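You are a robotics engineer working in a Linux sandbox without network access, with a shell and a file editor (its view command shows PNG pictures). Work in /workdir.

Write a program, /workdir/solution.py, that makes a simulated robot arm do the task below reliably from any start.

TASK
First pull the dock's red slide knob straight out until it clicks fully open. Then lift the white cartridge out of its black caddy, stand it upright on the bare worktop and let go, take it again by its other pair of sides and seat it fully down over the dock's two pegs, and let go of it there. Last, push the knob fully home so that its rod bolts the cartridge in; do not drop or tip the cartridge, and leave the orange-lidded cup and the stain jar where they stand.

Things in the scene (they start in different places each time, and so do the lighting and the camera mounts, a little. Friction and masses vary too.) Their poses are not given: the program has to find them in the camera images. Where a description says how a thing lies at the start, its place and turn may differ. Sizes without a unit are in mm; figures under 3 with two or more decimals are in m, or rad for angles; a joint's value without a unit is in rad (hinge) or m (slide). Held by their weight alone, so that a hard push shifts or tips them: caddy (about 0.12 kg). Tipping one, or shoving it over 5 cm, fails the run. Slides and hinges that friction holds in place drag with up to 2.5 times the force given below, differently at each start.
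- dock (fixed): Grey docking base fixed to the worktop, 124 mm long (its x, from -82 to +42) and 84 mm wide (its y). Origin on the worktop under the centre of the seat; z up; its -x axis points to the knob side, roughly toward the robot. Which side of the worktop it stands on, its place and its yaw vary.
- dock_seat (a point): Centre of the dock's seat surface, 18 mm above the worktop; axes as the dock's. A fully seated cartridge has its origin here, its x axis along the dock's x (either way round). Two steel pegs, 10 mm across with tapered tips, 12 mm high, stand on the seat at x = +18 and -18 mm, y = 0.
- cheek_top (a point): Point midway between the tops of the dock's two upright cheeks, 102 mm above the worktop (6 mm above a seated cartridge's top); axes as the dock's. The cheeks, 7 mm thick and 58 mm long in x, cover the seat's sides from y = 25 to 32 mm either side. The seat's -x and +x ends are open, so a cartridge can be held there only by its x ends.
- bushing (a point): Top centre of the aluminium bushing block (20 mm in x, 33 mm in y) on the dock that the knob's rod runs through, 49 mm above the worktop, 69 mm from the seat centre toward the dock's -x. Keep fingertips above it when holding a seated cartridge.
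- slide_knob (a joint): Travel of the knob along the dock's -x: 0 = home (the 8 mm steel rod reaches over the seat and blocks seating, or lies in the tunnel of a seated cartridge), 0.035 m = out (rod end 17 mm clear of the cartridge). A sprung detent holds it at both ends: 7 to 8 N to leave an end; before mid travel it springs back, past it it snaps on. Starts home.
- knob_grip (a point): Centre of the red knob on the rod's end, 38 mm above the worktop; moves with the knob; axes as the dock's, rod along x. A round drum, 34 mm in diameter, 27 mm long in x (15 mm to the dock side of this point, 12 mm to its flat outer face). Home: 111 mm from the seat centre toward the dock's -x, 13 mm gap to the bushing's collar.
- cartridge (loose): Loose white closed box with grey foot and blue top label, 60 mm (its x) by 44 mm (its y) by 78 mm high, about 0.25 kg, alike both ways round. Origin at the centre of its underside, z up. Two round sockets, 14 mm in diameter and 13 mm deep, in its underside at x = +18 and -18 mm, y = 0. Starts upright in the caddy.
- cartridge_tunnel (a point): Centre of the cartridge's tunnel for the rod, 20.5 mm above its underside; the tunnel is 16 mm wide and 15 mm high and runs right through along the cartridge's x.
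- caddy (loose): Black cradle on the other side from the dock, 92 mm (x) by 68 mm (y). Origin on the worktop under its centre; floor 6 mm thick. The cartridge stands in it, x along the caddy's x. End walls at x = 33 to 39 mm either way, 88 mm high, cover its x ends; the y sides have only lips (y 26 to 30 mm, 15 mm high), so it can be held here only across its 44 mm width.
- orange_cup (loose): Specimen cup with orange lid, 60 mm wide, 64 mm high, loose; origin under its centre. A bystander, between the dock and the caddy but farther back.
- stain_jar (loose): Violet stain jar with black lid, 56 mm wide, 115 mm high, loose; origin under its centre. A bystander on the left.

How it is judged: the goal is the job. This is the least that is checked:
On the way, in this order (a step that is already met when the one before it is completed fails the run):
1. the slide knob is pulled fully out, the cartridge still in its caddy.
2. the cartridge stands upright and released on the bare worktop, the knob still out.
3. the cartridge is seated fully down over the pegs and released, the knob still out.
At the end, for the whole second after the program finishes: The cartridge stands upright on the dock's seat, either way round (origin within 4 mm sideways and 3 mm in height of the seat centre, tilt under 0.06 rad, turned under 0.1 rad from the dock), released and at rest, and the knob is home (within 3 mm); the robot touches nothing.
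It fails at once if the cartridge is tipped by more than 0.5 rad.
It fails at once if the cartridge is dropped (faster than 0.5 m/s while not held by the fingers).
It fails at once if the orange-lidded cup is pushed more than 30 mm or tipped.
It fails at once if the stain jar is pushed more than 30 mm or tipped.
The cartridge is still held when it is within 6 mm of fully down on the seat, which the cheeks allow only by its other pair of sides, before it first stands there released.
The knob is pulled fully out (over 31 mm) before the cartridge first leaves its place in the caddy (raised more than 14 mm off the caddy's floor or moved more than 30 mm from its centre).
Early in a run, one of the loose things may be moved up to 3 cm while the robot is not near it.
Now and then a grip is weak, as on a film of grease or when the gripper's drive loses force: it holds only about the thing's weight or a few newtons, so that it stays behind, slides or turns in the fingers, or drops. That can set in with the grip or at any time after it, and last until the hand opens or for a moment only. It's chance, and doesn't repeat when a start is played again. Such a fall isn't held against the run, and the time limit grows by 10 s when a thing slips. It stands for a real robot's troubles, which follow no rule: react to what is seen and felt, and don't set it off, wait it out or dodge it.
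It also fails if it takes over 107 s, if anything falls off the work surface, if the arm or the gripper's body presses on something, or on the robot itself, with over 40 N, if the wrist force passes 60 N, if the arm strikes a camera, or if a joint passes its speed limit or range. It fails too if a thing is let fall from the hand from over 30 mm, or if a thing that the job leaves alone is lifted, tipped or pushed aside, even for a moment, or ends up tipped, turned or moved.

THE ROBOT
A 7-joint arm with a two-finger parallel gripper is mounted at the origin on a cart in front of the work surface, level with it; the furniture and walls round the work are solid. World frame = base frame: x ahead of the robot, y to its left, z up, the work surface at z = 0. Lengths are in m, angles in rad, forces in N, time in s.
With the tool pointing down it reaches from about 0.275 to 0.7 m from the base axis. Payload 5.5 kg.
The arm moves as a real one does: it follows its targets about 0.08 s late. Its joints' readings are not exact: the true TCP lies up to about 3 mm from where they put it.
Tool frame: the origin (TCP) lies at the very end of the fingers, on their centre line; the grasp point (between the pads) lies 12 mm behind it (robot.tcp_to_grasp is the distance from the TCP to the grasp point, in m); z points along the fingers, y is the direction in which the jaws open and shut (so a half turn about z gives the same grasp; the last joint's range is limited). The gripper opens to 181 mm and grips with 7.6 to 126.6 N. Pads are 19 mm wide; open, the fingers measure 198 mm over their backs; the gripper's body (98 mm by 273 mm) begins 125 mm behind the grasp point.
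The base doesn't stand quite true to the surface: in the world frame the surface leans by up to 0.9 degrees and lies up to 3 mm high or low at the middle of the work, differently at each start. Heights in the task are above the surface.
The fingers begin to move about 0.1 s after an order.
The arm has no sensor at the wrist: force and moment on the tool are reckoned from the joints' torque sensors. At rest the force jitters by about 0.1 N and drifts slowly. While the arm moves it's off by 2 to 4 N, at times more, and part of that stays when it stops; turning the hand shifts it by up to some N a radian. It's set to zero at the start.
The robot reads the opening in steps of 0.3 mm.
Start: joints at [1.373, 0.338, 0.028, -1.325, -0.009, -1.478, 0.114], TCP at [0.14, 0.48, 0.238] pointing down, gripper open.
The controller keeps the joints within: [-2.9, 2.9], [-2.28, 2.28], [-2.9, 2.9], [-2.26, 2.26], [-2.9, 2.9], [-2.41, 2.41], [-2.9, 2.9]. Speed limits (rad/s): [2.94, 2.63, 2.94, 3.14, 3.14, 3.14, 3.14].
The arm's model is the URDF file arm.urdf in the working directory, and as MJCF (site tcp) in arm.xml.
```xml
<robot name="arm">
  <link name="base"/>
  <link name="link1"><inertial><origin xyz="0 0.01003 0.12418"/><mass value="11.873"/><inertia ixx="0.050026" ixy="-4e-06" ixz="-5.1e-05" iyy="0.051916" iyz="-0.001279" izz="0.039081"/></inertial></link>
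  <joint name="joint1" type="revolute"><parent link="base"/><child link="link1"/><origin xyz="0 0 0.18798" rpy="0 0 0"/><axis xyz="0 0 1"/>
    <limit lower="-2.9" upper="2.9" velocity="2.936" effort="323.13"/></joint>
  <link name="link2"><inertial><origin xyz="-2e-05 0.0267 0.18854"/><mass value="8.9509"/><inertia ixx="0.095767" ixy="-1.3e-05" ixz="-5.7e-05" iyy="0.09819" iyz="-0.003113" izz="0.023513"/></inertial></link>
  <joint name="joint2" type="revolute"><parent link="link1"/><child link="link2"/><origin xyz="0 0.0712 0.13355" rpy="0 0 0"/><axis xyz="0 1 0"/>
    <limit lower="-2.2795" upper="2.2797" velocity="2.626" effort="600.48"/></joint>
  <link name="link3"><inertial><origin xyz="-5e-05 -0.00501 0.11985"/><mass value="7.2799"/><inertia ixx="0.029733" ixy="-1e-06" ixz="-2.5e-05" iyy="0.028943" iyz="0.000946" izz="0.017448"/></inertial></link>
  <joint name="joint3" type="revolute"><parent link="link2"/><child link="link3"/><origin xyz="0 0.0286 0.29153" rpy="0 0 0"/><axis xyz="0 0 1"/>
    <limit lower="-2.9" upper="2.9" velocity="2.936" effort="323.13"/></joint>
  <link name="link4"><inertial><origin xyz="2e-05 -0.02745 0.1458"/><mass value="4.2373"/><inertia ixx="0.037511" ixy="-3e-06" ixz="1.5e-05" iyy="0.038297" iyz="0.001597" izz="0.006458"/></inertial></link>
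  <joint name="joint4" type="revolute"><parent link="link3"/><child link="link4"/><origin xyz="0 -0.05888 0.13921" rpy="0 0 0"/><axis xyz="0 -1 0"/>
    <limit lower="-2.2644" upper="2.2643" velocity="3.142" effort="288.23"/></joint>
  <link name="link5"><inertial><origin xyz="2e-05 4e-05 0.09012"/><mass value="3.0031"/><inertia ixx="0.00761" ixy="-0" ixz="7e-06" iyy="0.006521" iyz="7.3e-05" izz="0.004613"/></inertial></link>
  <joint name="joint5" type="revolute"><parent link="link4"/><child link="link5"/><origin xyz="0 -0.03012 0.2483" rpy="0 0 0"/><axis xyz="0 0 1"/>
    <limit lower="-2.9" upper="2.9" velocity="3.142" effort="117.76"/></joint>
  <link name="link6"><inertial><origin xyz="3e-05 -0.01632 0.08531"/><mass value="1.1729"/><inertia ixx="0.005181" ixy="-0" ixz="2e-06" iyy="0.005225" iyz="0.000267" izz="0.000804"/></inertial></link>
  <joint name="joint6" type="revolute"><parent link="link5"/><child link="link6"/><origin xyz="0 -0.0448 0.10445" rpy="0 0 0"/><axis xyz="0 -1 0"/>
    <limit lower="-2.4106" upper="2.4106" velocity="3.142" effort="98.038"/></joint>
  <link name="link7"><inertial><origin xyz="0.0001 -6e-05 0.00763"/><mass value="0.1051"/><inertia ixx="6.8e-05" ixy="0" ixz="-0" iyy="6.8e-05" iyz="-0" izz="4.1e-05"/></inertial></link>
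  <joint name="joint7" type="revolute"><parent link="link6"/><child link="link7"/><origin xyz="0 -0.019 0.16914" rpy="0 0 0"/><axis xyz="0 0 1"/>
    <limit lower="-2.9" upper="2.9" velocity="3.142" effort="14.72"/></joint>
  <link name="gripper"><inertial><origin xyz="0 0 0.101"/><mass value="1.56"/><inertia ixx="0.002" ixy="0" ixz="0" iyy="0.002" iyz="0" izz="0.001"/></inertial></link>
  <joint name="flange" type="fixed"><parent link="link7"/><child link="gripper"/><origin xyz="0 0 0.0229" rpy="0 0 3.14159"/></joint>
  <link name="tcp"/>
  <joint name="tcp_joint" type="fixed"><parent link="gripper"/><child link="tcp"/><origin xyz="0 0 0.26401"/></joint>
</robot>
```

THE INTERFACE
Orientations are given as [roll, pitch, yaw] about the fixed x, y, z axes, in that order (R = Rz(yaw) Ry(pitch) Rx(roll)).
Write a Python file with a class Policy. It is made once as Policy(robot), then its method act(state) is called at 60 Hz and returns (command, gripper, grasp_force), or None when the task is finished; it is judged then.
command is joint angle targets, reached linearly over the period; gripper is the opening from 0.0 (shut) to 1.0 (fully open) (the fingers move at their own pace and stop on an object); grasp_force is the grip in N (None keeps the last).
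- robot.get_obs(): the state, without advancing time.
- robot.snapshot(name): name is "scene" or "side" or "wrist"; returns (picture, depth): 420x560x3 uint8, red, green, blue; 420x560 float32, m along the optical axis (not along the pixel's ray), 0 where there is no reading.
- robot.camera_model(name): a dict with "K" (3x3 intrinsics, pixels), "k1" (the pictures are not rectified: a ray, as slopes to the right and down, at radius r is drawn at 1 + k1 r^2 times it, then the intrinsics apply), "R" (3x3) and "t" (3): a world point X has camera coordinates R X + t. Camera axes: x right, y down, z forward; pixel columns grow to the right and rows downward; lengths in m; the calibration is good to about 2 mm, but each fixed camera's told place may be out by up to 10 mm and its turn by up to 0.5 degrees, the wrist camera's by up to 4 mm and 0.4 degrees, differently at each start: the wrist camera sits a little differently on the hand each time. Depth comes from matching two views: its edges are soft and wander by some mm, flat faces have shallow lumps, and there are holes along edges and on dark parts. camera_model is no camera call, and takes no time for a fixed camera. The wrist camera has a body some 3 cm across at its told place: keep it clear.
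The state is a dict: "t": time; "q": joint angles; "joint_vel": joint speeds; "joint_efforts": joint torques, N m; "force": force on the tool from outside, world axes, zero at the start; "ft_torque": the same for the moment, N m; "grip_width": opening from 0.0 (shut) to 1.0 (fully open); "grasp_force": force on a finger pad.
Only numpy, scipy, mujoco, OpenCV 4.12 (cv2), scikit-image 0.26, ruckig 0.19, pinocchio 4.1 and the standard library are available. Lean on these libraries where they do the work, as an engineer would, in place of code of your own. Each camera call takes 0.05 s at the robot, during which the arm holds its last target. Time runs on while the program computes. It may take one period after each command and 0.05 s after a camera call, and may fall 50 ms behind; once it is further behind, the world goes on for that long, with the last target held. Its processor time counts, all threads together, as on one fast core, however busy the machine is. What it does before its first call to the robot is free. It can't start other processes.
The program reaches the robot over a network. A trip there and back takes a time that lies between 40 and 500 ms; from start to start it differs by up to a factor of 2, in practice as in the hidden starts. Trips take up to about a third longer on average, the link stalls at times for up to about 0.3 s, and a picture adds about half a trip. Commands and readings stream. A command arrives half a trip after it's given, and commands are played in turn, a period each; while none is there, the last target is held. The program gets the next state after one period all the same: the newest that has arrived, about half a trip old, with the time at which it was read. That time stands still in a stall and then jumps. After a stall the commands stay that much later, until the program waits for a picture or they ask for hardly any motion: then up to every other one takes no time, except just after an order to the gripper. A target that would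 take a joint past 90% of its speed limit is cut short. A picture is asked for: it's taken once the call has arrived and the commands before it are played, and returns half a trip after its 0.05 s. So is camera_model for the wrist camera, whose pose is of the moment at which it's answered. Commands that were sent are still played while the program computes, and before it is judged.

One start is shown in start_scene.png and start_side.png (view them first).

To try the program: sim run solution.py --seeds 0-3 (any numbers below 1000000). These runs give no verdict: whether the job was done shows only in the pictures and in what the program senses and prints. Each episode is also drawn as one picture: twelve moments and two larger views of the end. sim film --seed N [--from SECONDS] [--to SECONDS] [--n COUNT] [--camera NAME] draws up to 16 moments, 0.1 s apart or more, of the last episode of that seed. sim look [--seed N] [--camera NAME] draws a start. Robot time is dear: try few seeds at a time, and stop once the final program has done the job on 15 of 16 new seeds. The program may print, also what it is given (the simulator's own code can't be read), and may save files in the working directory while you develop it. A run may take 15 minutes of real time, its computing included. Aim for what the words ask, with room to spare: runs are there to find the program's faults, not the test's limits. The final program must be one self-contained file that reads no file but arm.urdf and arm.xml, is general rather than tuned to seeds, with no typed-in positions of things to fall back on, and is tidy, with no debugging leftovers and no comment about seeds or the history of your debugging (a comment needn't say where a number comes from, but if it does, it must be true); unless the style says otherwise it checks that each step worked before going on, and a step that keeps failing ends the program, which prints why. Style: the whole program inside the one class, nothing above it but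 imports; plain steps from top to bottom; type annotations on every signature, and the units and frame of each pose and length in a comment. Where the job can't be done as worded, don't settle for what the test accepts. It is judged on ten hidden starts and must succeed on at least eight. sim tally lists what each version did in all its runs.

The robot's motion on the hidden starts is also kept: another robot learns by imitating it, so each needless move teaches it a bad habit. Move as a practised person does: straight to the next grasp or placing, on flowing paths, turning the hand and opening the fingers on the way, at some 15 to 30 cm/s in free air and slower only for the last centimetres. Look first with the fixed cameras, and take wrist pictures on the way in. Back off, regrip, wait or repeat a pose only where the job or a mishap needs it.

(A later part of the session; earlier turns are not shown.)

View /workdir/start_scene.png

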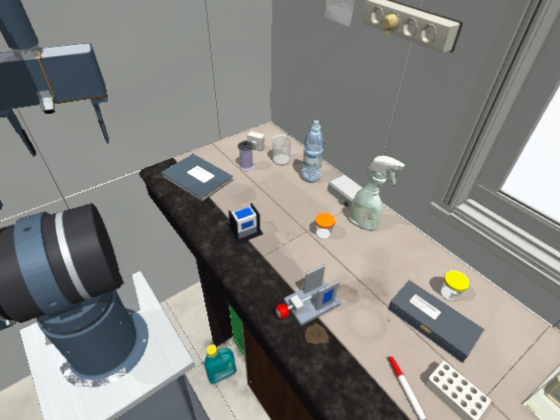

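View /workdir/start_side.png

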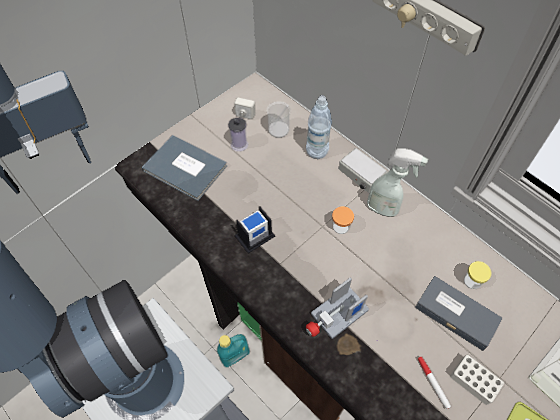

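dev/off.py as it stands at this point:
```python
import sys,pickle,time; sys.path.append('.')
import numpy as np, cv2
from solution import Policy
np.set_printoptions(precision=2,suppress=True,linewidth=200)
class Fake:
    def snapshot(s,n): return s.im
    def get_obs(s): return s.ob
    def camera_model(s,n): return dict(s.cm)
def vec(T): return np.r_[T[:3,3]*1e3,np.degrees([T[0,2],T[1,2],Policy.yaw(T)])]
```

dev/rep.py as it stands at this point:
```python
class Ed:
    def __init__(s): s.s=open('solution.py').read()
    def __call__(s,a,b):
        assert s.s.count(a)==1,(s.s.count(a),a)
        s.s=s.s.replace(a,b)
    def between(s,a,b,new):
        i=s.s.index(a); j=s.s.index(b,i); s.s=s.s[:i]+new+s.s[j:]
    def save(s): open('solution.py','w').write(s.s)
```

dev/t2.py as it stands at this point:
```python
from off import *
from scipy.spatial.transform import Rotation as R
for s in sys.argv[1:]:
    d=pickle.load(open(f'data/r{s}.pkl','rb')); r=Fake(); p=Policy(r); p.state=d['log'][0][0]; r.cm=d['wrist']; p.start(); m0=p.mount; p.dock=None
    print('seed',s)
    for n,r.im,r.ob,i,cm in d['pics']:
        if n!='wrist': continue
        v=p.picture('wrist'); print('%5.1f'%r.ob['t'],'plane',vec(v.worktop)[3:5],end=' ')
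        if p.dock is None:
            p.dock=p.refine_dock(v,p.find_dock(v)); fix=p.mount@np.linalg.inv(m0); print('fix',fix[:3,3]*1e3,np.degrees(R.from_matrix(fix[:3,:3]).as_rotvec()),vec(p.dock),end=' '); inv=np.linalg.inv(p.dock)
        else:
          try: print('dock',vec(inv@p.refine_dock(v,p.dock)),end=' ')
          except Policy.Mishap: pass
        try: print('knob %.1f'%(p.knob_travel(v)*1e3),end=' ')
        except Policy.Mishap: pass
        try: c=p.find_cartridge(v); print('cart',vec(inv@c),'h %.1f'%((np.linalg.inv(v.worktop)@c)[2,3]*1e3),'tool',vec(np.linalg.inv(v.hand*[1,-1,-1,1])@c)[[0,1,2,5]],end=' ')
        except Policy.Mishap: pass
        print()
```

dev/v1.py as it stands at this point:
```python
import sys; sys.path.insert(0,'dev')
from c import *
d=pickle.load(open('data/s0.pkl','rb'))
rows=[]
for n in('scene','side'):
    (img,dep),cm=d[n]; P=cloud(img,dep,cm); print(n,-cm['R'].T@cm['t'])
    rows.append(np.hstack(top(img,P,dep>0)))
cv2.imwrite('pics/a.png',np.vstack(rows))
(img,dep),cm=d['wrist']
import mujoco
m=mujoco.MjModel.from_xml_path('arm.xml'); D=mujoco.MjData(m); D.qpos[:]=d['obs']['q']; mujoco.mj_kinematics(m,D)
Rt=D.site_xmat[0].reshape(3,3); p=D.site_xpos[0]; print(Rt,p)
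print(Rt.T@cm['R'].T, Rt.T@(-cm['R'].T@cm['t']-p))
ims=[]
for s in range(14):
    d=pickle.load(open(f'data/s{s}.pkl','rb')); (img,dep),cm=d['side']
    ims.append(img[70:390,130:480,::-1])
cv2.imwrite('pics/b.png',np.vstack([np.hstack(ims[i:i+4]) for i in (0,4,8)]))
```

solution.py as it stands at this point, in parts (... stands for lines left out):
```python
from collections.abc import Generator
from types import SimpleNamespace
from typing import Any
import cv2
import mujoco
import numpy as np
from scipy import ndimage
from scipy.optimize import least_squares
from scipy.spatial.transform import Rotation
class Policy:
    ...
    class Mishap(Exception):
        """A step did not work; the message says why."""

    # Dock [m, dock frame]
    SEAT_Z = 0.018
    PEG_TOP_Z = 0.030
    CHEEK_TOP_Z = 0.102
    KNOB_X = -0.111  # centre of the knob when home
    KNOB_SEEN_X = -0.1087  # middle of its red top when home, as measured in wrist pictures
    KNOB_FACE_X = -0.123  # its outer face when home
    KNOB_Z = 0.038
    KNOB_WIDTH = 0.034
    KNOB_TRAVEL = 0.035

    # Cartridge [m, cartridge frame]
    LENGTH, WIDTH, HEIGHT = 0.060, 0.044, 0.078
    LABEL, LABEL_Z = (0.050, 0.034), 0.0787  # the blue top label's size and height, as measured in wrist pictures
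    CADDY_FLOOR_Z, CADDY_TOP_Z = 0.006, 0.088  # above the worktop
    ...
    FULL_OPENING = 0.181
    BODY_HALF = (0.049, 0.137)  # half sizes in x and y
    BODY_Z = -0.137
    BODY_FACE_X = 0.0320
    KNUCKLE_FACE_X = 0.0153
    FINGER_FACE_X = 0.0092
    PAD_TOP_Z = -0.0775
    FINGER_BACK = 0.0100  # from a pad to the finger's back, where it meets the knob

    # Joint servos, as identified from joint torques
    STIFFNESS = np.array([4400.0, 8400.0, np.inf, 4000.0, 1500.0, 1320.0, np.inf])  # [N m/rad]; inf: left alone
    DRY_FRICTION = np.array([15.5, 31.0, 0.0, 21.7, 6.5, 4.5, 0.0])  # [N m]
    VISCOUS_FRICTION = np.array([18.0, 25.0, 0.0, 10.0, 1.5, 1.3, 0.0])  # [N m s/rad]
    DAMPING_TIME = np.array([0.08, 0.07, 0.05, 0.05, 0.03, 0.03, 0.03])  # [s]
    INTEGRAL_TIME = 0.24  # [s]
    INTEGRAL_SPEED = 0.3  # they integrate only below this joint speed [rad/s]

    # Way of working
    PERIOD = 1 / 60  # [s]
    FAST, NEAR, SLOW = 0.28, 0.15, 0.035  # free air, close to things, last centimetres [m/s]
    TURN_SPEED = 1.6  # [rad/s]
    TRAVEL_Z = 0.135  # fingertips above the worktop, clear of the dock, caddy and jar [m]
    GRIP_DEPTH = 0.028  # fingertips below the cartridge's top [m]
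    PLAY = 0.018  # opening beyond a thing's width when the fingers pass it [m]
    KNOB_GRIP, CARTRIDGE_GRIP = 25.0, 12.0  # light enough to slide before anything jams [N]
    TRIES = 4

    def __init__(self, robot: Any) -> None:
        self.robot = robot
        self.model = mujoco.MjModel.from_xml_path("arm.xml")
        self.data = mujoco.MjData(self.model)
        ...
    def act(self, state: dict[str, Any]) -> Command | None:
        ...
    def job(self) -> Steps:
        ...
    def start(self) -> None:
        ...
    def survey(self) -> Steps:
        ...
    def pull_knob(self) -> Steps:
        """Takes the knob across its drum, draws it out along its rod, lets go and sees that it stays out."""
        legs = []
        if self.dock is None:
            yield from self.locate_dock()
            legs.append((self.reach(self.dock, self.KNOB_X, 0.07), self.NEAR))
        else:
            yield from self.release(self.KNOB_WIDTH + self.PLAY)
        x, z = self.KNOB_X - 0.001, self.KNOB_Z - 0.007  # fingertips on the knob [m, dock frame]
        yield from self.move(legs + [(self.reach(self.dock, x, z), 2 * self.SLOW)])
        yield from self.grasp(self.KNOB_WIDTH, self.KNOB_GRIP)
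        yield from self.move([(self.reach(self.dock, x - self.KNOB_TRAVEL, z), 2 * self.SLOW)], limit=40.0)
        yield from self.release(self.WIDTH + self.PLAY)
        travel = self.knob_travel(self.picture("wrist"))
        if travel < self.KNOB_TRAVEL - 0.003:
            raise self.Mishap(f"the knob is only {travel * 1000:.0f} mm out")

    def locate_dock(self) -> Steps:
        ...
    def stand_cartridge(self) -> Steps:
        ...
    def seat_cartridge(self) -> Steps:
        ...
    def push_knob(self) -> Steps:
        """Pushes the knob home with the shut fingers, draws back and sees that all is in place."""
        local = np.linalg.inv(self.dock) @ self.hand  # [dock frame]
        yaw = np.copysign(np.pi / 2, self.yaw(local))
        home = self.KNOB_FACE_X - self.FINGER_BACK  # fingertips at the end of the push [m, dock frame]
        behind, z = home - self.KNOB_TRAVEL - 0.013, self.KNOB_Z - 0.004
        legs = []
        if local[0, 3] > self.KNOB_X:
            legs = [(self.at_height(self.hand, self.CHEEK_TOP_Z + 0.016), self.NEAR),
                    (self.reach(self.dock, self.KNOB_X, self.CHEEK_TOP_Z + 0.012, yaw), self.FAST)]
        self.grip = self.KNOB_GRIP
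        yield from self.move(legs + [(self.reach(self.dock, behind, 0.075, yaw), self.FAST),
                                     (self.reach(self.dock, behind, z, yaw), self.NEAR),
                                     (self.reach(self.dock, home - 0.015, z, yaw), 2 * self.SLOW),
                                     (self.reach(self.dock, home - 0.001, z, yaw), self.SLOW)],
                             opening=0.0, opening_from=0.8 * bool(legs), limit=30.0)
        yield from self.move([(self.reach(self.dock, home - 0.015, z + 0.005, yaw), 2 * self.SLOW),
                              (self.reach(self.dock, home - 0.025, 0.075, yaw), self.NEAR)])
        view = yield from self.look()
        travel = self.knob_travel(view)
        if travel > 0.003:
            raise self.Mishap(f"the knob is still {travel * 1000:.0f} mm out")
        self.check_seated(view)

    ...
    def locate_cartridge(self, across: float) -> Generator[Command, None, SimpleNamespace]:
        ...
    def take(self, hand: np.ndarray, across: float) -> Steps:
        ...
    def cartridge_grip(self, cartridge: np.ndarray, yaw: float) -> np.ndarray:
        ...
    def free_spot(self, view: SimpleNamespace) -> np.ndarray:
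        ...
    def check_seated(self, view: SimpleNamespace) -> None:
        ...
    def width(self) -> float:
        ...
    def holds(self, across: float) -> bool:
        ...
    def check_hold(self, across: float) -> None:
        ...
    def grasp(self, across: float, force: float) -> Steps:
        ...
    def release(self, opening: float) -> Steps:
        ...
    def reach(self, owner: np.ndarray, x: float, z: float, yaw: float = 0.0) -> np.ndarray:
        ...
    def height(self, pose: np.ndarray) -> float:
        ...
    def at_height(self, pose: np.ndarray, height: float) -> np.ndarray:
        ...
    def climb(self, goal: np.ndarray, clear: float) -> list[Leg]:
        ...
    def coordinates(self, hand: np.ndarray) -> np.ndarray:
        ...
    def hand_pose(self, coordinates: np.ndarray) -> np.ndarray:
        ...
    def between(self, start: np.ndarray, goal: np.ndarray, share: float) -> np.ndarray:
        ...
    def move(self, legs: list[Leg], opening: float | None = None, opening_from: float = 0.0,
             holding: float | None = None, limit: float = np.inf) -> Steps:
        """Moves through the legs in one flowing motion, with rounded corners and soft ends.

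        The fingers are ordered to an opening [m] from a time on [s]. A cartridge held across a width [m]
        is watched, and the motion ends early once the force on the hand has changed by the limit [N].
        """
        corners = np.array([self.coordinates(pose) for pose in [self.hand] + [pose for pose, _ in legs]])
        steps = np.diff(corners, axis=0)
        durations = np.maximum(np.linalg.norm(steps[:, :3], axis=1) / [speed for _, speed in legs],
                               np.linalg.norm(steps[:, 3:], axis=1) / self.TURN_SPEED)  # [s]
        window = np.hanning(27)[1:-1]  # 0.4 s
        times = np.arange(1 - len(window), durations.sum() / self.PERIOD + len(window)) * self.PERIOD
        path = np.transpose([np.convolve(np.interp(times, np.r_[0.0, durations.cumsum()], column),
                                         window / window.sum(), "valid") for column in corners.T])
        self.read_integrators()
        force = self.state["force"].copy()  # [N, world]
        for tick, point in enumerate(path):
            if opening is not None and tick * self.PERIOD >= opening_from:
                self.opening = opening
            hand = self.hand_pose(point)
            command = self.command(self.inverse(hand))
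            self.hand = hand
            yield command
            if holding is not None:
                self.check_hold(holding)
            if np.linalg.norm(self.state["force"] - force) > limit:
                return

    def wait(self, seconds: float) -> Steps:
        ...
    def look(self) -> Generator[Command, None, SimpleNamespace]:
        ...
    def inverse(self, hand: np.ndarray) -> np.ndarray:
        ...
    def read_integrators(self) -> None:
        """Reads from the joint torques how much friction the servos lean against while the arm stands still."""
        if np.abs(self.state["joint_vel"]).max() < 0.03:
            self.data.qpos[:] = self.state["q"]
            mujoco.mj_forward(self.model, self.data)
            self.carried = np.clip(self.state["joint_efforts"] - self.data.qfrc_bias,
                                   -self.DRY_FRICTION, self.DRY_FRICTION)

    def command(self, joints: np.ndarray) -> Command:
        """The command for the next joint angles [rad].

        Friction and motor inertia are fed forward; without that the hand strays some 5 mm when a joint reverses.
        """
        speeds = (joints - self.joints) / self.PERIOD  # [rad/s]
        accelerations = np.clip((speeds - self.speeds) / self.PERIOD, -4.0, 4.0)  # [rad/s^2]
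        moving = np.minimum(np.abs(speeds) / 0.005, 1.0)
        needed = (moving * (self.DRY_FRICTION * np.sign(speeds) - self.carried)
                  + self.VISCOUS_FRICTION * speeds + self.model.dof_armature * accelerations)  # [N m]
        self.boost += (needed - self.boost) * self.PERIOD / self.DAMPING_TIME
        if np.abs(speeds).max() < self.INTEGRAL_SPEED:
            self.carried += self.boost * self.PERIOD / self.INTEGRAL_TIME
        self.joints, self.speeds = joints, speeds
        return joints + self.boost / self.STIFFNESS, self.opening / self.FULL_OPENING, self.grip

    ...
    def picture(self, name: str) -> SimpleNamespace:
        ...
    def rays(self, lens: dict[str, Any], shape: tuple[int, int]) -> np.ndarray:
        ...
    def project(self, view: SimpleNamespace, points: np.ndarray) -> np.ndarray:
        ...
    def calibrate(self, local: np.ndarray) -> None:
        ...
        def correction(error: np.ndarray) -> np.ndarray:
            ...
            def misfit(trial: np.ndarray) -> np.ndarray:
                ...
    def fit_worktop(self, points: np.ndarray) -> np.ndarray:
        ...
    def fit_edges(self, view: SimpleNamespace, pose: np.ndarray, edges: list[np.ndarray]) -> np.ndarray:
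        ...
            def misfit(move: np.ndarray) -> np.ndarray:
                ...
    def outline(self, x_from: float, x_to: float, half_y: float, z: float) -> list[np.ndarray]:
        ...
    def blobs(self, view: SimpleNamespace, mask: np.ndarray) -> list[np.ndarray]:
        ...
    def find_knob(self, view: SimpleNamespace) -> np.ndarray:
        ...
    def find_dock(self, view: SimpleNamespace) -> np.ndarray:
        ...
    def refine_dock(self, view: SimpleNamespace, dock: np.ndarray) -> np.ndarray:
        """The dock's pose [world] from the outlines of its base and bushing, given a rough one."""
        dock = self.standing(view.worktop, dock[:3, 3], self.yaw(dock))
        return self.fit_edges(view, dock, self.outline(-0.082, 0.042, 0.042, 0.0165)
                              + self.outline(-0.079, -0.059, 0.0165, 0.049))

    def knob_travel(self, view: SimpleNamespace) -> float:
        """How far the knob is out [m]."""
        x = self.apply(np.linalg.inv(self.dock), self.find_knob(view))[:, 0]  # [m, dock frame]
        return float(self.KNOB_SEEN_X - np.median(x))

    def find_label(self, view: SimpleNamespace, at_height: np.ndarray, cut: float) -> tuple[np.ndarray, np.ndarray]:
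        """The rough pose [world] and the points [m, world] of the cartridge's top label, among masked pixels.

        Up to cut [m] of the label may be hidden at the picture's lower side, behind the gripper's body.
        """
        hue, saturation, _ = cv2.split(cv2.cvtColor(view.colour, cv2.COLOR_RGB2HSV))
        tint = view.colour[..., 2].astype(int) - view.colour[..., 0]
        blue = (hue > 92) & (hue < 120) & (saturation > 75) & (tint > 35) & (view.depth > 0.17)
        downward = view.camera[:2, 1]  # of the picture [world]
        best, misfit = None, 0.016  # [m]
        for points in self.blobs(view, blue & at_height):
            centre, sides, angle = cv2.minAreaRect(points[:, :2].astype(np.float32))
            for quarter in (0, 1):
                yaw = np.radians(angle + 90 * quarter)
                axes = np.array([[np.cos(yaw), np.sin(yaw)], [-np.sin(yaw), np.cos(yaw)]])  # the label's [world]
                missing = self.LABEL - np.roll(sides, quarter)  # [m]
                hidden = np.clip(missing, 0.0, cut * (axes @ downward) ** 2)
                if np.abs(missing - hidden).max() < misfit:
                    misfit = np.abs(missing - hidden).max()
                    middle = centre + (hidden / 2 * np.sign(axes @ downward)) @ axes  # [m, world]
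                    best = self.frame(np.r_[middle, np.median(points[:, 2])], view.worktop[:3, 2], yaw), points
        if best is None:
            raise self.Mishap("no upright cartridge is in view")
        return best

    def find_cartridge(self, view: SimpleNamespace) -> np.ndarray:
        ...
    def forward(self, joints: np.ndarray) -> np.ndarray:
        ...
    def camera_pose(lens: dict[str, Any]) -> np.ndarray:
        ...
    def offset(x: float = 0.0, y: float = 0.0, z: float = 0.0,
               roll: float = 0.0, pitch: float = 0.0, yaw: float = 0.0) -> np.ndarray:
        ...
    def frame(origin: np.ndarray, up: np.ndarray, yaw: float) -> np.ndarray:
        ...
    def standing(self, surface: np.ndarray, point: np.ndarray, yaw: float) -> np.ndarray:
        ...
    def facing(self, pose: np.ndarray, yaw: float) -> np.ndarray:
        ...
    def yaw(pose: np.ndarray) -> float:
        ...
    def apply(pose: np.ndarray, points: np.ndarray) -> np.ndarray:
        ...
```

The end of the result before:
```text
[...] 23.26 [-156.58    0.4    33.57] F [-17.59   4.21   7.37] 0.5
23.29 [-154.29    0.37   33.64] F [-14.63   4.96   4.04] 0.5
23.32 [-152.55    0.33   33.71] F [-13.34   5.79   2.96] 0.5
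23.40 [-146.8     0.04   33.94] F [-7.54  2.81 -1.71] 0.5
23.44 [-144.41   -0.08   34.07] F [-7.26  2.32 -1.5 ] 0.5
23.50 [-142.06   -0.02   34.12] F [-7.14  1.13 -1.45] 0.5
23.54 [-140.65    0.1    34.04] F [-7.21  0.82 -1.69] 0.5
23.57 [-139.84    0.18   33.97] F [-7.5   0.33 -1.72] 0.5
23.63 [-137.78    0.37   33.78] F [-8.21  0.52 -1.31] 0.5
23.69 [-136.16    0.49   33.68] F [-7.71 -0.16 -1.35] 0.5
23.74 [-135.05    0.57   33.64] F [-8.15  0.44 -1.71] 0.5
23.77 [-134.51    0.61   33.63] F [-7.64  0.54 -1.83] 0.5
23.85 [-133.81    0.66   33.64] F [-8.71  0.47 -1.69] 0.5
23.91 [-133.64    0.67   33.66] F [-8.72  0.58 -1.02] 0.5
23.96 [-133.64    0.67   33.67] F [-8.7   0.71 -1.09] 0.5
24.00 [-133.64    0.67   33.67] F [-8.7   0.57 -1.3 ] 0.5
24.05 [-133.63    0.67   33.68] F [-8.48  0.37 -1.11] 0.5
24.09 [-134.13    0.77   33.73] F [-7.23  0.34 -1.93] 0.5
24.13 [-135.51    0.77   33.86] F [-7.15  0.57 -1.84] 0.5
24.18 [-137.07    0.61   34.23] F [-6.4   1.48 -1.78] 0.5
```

```bash
cd /workdir; cat > dev/v18.py <<'E'
from off import *; import mujoco
p=Policy(None); KP=np.array([4400,8400,4700,4000,1500,1320,300.])
for s in sys.argv[1:]:
    d=pickle.load(open(f'data/r{s}.pkl','rb')); L=d['log']; print('seed',s)
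    for k in (3,4,5,6):
      i1=d['pics'][k][3]; j=L[i1-1][1][0]; print(' pic',k)
      for i in range(i1+1,i1+16,3):
        st=L[i][0]; p.data.qpos[:]=st['q']; mujoco.mj_forward(p.model,p.data); u=st['joint_efforts']-p.data.qfrc_bias; e=j-st['q']; ix=[0,1,3,4,5]
        print('%.2f'%st['t'],'e',e[ix]*1e3,'I',(u-KP*e)[ix].round(1),'v',(st['joint_vel'][ix]*1e3).round(),'F',st['force'].round(1))
E
OMP_NUM_THREADS=1 python dev/v18.py 10 9
```

```text
seed 10
 pic 3
10.07 e [ 0.73  1.88  1.21  0.34 -0.54] I [ 2.8 -4.6 14.8  5.5 -4.4] v [ 1. -0. -0.  2.  1.] F [-0.8  2.7  1. ]
10.14 e [ 0.72  1.89  1.21  0.28 -0.01] I [ 3.8  0.  16.3  5.6 -4.1] v [  1.  -0.  -2.   3. -13.] F [-0.9  2.4  0.7]
10.18 e [0.73 1.88 1.22 0.22 0.26] I [ 4.4  2.6 17.2  5.6 -4.5] v [-0. -0. -2.  1. -2.] F [-0.7  2.3  0.4]
10.24 e [0.72 1.89 1.21 0.17 0.26] I [ 5.1  6.3 18.4  5.7 -4.5] v [-1. -1.  1.  2. -2.] F [-0.3  2.   0.4]
10.28 e [0.72 1.88 1.22 0.15 0.27] I [ 5.5  8.5 19.   5.7 -4.5] v [1. 0. 0. 2. 1.] F [-0.4  2.5  0.6]
 pic 4
15.25 e [ 0.71  0.52 -0.19  1.69  0.64] I [ 11.2  27.6 -18.9   1.2   4.3] v [-0.  7. -7. -1. -1.] F [1.5 2.8 0.1]
15.30 e [0.72 0.21 0.01 1.69 0.64] I [ 11.7  29.6 -20.3   1.7   4.4] v [ 1.  5. -2. -1. -1.] F [1.7 2.8 0.3]
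15.38 e [ 0.45 -0.03  0.01  1.69 -0.07] I [ 10.3  32.  -20.3   2.6   4.3] v [ 6.  3. -1. -0.  8.] F [1.4 2.4 0.2]
15.43 e [ 0.17 -0.05  0.02  1.7  -0.2 ] I [ 10.9  32.6 -20.4   3.1   4.4] v [ 5. -1.  1. -1. -0.] F [ 1.6  2.4 -0.4]
15.47 e [-0.02 -0.04  0.01  1.7  -0.2 ] I [ 11.8  32.5 -20.4   3.7   4.5] v [ 3. -0. -1. -1.  1.] F [ 2.   2.2 -0.4]
 pic 5
19.37 e [ 0.17  1.97  1.32  1.63 -0.09] I [ 2.8 -1.1 16.8  3.6 -4.2] v [-0. -2. -1.  7. -3.] F [-1.2 -0.7 -2.4]
19.40 e [ 0.18  1.97  1.32  1.43 -0.08] I [ 3.1  1.1 17.6  4.  -4.2] v [-0.  1. -0.  6. -1.] F [-1.3 -1.1 -2.5]
19.46 e [ 0.18  1.97  1.34  1.11 -0.06] I [ 3.2  5.  18.8  4.4 -4.2] v [-1. -0.  1.  5. -0.] F [-1.1 -0.9 -2.4]
19.52 e [ 0.18  1.97  1.33  0.85 -0.05] I [ 3.5  8.9 20.1  4.8 -4.2] v [-1.  1.  2.  3.  1.] F [-1.  -1.1 -2.4]
19.57 e [ 0.17  1.96  1.23  0.67 -0.01] I [ 3.8 12.1 19.6  5.  -4.2] v [-1. -1. 10.  3. -1.] F [-1.4 -1.7 -3.1]
 pic 6
21.73 e [ 0.06  0.42 -0.75  0.54  0.87] I [ 13.9  30.6 -19.1  -6.3   4.8] v [-1.  0. -1. -0. -1.] F [-1.9 -1.3  8.9]
21.77 e [ 0.06  0.42 -0.74  0.54  0.87] I [ 13.9  30.6 -19.1  -6.3   4.8] v [-0.  1.  1. -0.  1.] F [-1.9 -1.4  8.8]
21.85 e [ 0.07  0.41 -0.75  0.54  0.87] I [ 13.9  30.7 -19.1  -6.3   4.8] v [ 0. -0. -0. -0. -1.] F [-1.9 -1.5  8.9]
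21.91 e [ 0.06  0.42 -0.75  0.55  0.87] I [ 13.9  30.6 -19.   -6.3   4.8] v [ 1. -0.  1.  0. -2.] F [-1.9 -1.4  9. ]
21.96 e [ 0.06  0.42 -0.74  0.53  0.86] I [ 13.9  30.6 -19.1  -6.3   4.8] v [ 1. -1.  0.  0.  1.] F [-2.  -1.4  9.2]
seed 9
 pic 3
9.65 e [ 0.77  2.39  1.78  0.07 -0.31] I [ -0.5 -12.2  14.7   4.2  -3.4] v [-0. -1. -1. -1. -2.] F [-2.7 -3.4 -1.9]
9.70 e [ 0.77  2.4   1.77  0.06 -0.26] I [ 0.3 -8.  16.1  4.3 -3.5] v [ 1.  1. -1. -0. -2.] F [-2.8 -3.2 -1.4]
9.75 e [ 0.78  2.39  1.78  0.07 -0.19] I [ 0.8 -3.8 17.5  4.2 -3.6] v [-0.  1.  1. -1. -0.] F [-2.9 -3.3 -1.5]
9.80 e [ 0.77  2.39  1.78  0.06 -0.16] I [ 1.4  0.1 19.   4.3 -3.6] v [-0.  1.  0. -0. -1.] F [-2.9 -3.3 -1.3]
9.84 e [ 0.76  2.39  1.47  0.06 -0.15] I [ 0.8  2.3 13.2  4.2 -2.4] v [ 2. -2.  8. -1.  1.] F [-3.1 -3.2 -1.2]
 pic 4
14.34 e [-0.67  1.41 -1.19  0.02  0.81] I [-10.5  19.3 -13.4  -4.6   3.7] v [-1. 12. -8.  1.  4.] F [-1.4 -2.8 -2.2]
14.39 e [-0.66  0.93 -0.86  0.03  0.64] I [-11.   22.8 -15.1  -4.5   4. ] v [ 0.  8. -2. -2.  1.] F [-1.7 -3.2 -1.9]
14.44 e [-0.67  0.58 -0.7   0.02  0.5 ] I [-11.4  25.7 -16.1  -4.5   4.2] v [ 1.  6. -3.  1.  3.] F [-1.4 -3.8 -1.4]
14.51 e [-0.67  0.29 -0.55  0.03  0.37] I [-12.1  28.3 -16.8  -4.4   4.4] v [ 0.  3. -2. -1.  1.] F [-1.6 -3.9 -1.3]
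14.55 e [-0.67  0.24 -0.42  0.03  0.28] I [-12.4  21.4 -18.2  -4.5   4.5] v [-1.  0. -3. -2.  1.] F [-1.5 -3.5 -0.9]
 pic 5
18.58 e [ 0.2   0.61  0.39 -0.67  0.34] I [ 0.4 -6.1 18.6 -0.  -3.1] v [-2. -0. -0.  1.  0.] F [-7.7  1.  -4.5]
18.66 e [ 0.2   0.6   0.39 -0.67  0.33] I [ 0.6 -4.4 19.1 -0.4 -3. ] v [ 1.  1. -2.  2.  0.] F [-7.7  0.9 -4.8]
18.71 e [ 0.2   0.61  0.39 -0.67  0.34] I [ 0.8 -3.4 19.5 -0.6 -2.9] v [ 1.  1.  1.  0. -1.] F [-7.7  0.8 -4.8]
18.77 e [ 0.2   0.6   0.38 -0.67  0.33] I [ 1.  -1.9 19.9 -0.9 -2.8] v [-0. -0. -1. -0. -1.] F [-7.7  0.9 -4.6]
18.79 e [ 0.2   0.61  0.39 -0.66  0.33] I [ 1.1 -1.8 19.9 -1.  -2.7] v [-0. -1.  0. -0.  0.] F [-7.7  1.  -4.6]
 pic 6
20.86 e [ 0.19  0.3  -0.55  0.23  0.71] I [-13.6  30.4 -17.1  -6.6   5.8] v [-0. -0. -0. -0.  0.] F [-9.3  1.8  6.9]
20.86 e [ 0.19  0.3  -0.55  0.23  0.71] I [-13.6  30.4 -17.1  -6.6   5.8] v [-0. -0. -0. -0.  0.] F [-9.3  1.8  6.9]
21.00 e [ 0.2   0.29 -0.55  0.22  0.72] I [-13.6  30.5 -17.1  -6.6   5.8] v [-1.  0. -1.  1.  1.] F [-9.1  1.9  6.9]
21.04 e [ 0.2   0.29 -0.56  0.23  0.71] I [-13.6  30.5 -17.1  -6.6   5.8] v [ 1. -1. -1. -0. -1.] F [-9.   1.7  6.9]
21.08 e [ 0.2   0.31 -0.55  0.23  0.7 ] I [-13.6  30.4 -17.1  -6.6   5.8] v [ 0.  0. -2.  0. -0.] F [-9.2  1.6  6.9]
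```

```bash
cd /workdir; cat > dev/ed3.py <<'E'
from rep import Ed
r=Ed()
r.between('''        return self.fit_edges(view, dock,''','''    def find_label''','''        eye = self.apply(np.linalg.inv(dock), view.camera[:3, 3])  # [m, dock frame]

        def shown(side: np.ndarray) -> bool:
            """Whether the camera sees the wall below a side [m, dock frame] of an outline."""
            return np.cross(side[-1] - side[0], eye - side[0])[2] < 0

        base = [side * [1, 1, 0] if shown(side) else side for side in self.outline(-0.082, 0.042, 0.042, 0.0165)]
        bushing = [side for side in self.outline(-0.079, -0.059, 0.0165, 0.049) if not shown(side)]
        return self.fit_edges(view, dock, base + bushing)

    def knob_travel(self, view: SimpleNamespace) -> float:
        """How far the knob is out [m], by its outer end."""
        x = self.apply(np.linalg.inv(self.refine_dock(view, self.dock)), self.find_knob(view))[:, 0]  # [m, dock frame]
        return float(self.KNOB_FACE_X - np.percentile(x, 2))

''')
r("    KNOB_SEEN_X = -0.1087  # middle of its red top when home, as measured in wrist pictures\n","")
r("if travel > 0.003:","if travel > 0.004:")
r("travel < self.KNOB_TRAVEL - 0.003","travel < self.KNOB_TRAVEL - 0.004")
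r("z), 2 * self.SLOW)], limit=40.0)","z), 2 * self.SLOW)], tied=True)")
r("limit: float = np.inf) -> Steps:","limit: float = np.inf, tied: bool = False) -> Steps:")
r("has changed by the limit [N].\n","has changed by the limit [N].\n        Tied says that the hand grips something fixed.\n")
r("self.command(self.inverse(hand))","self.command(self.inverse(hand), tied)")
r("def command(self, joints: np.ndarray)","def command(self, joints: np.ndarray, tied: bool = False)")
r("if np.abs(speeds).max() < self.INTEGRAL_SPEED:","if np.abs(speeds).max() < self.INTEGRAL_SPEED and not tied:")
r("they integrate only below this joint speed [rad/s]","they integrate only out of contact and below this joint speed [rad/s]")
r("25.0, 12.0","20.0, 12.0")
r.save()
E
python dev/ed3.py; OMP_NUM_THREADS=1 python dev/t2.py 9 10 | cut -c1-200
cat > dev/ov.py <<'E'
from off import *
rows=[]
for s in sys.argv[1:]:
    d=pickle.load(open(f'data/r{s}.pkl','rb')); r=Fake(); p=Policy(r); p.state=d['log'][0][0]; r.cm=d['wrist']; p.start(); row=[]
    fe=p.fit_edges; drawn=[]
    def f(v,pose,edges):
        T=fe(v,pose,edges); drawn.append(p.project(v,p.apply(T,np.vstack(edges)))); return T
    p.fit_edges=f
    for k in (1,3,5):
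        _,r.im,r.ob,_,_=d['pics'][k]; v=p.picture('wrist'); drawn.clear()
        if k==1: p.dock=p.refine_dock(v,p.find_dock(v))
        else: p.find_cartridge(v)
        if k==5: p.refine_dock(v,p.dock)
        x0,y0,w=(220,20,160) if k==1 else (220,140,160) if k==3 else (190,140,190); Z=3.5
        im=cv2.resize(v.colour[y0:y0+170,x0:x0+w,::-1],None,fx=Z,fy=Z,interpolation=cv2.INTER_CUBIC)
        for q in np.vstack(drawn): cv2.circle(im,(int((q[0]-x0+.5)*Z),int((q[1]-y0+.5)*Z)),1,(0,0,255),-1)
        row.append(im)
    rows.append(np.hstack(row))
cv2.imwrite('pics/b.png',np.vstack(rows))
E
python dev/ov.py 9 10
```

View /workdir/pics/b.png

```text
seed 9
  3.7 plane [0.8  0.05] fix [-0.72 -1.64  1.65] [-0.03 -0.24  0.14] [621.8  -55.8   -3.45   0.8    0.05  10.93] knob -1.6 
  6.9 plane [0.8  0.07] dock [-0.32 -0.55 -0.03 -0.    0.02  0.15] knob 34.2 
  9.6 plane [0.89 0.15] cart [ 74.11 324.41   4.3    0.11   0.09   7.04] h 5.9 tool [   1.55   -0.38 -131.5     1.57] 
 14.3 plane [1.02 0.18] dock [-2.68 -3.8  -2.07  0.24  0.1   0.05] cart [-106.43  184.82   -1.73    0.24    0.1    -0.14] h 0.2 tool [ -3.57   0.55 -51.65  -0.24] 
 18.5 plane [0.87 0.04] dock [ 0.33  1.21 -0.49  0.07 -0.02  0.24] knob 35.2 cart [  0.49  -0.78 129.26   0.07  -0.02  -0.24] h 129.8 tool [-10.97   0.5  -48.53  89.86] 
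 20.9 plane [0.87 0.04] dock [ 0.32  0.41 -0.59  0.07 -0.02  0.09] knob 34.4 cart [ 0.35  1.03 17.46  0.07 -0.02  0.33] h 18.1 tool [-10.98   0.46 -48.48  89.89] 
 25.0 plane [0.77 0.02] cart [-0.73  1.88 18.08 -0.03 -0.02  0.11] h 18.0 tool [ -0.97 156.87 -56.64  89.8 ] 
 27.9 plane [0.78 0.02] cart [-0.73  1.85 18.08 -0.02 -0.02  0.28] h 18.0 tool [ -0.16 156.68 -56.6   90.03] 
seed 10
  3.3 plane [ 0.78 -0.71] fix [ 2.05  2.69 -1.89] [-0.1   0.06  0.12] [629.8  127.12  -2.37   0.78  -0.71 -14.24] knob -0.6 
  7.1 plane [ 0.77 -0.68] dock [ 0.5  -1.18  0.27 -0.03  0.03  0.09] knob 33.8 
 10.0 plane [ 0.7  -0.85] cart [  68.43 -389.68    8.75   -0.05   -0.15   30.53] h 6.1 tool [   0.52    1.35 -126.9     0.61] 
 15.2 plane [ 0.85 -0.77] cart [ -41.26 -148.22    1.11    0.08   -0.05    0.04] h 0.6 tool [ -1.99  -0.84 -52.65   0.03] 
 19.3 plane [ 1.01 -0.67] cart [ -0.77  -0.97 134.69   0.21   0.1    0.26] h 134.5 tool [  0.77   1.2  -49.77 -89.82] 
 21.7 plane [ 1.   -0.61] cart [ 0.12 -0.2  18.54  0.18  0.15 -0.07] h 18.2 tool [  0.66   1.12 -49.48 -90.12] 
 26.0 plane [ 1.01 -0.54] cart [-0.38 -0.23 17.62  0.17  0.22 -0.45] h 18.0 tool [  -0.3  -157.8   -57.45  -90.68] 
 29.1 plane [ 1.01 -0.54] cart [-0.38 -1.13 17.62  0.18  0.22  0.23] h 18.1 tool [  -1.54 -157.93  -57.74  -89.99] 
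 32.1 plane [ 1.01 -0.53] cart [-0.38 -0.23 17.62  0.17  0.23 -0.54] h 18.0 tool [  -0.39 -157.71  -57.59  -90.78] 
 35.1 plane [ 1.01 -0.55] cart [-0.36 -1.13 17.61  0.18  0.22  0.33] h 18.1 tool [  -1.38 -157.75  -57.79  -89.91] 
Traceback (most recent call last):
  File "/workdir/dev/ov.py", line 13, in <module>
    if k==5: p.refine_dock(v,p.dock)
             ~~~~~~~~~~~~~^^^^^^^^^^
  File "/workdir/solution.py", line 612, in refine_dock
    return self.fit_edges(view, dock, base + bushing)
           ~~~~~~~~~~~~~~^^^^^^^^^^^^^^^^^^^^^^^^^^^^
  File "/workdir/dev/ov.py", line 7, in f
    T=fe(v,pose,edges); drawn.append(p.project(v,p.apply(T,np.vstack(edges)))); return T
  File "/workdir/solution.py", line 554, in fit_edges
    raise self.Mishap("too little of the outline is in view")
solution.Policy.Mishap: too little of the outline is in view
```

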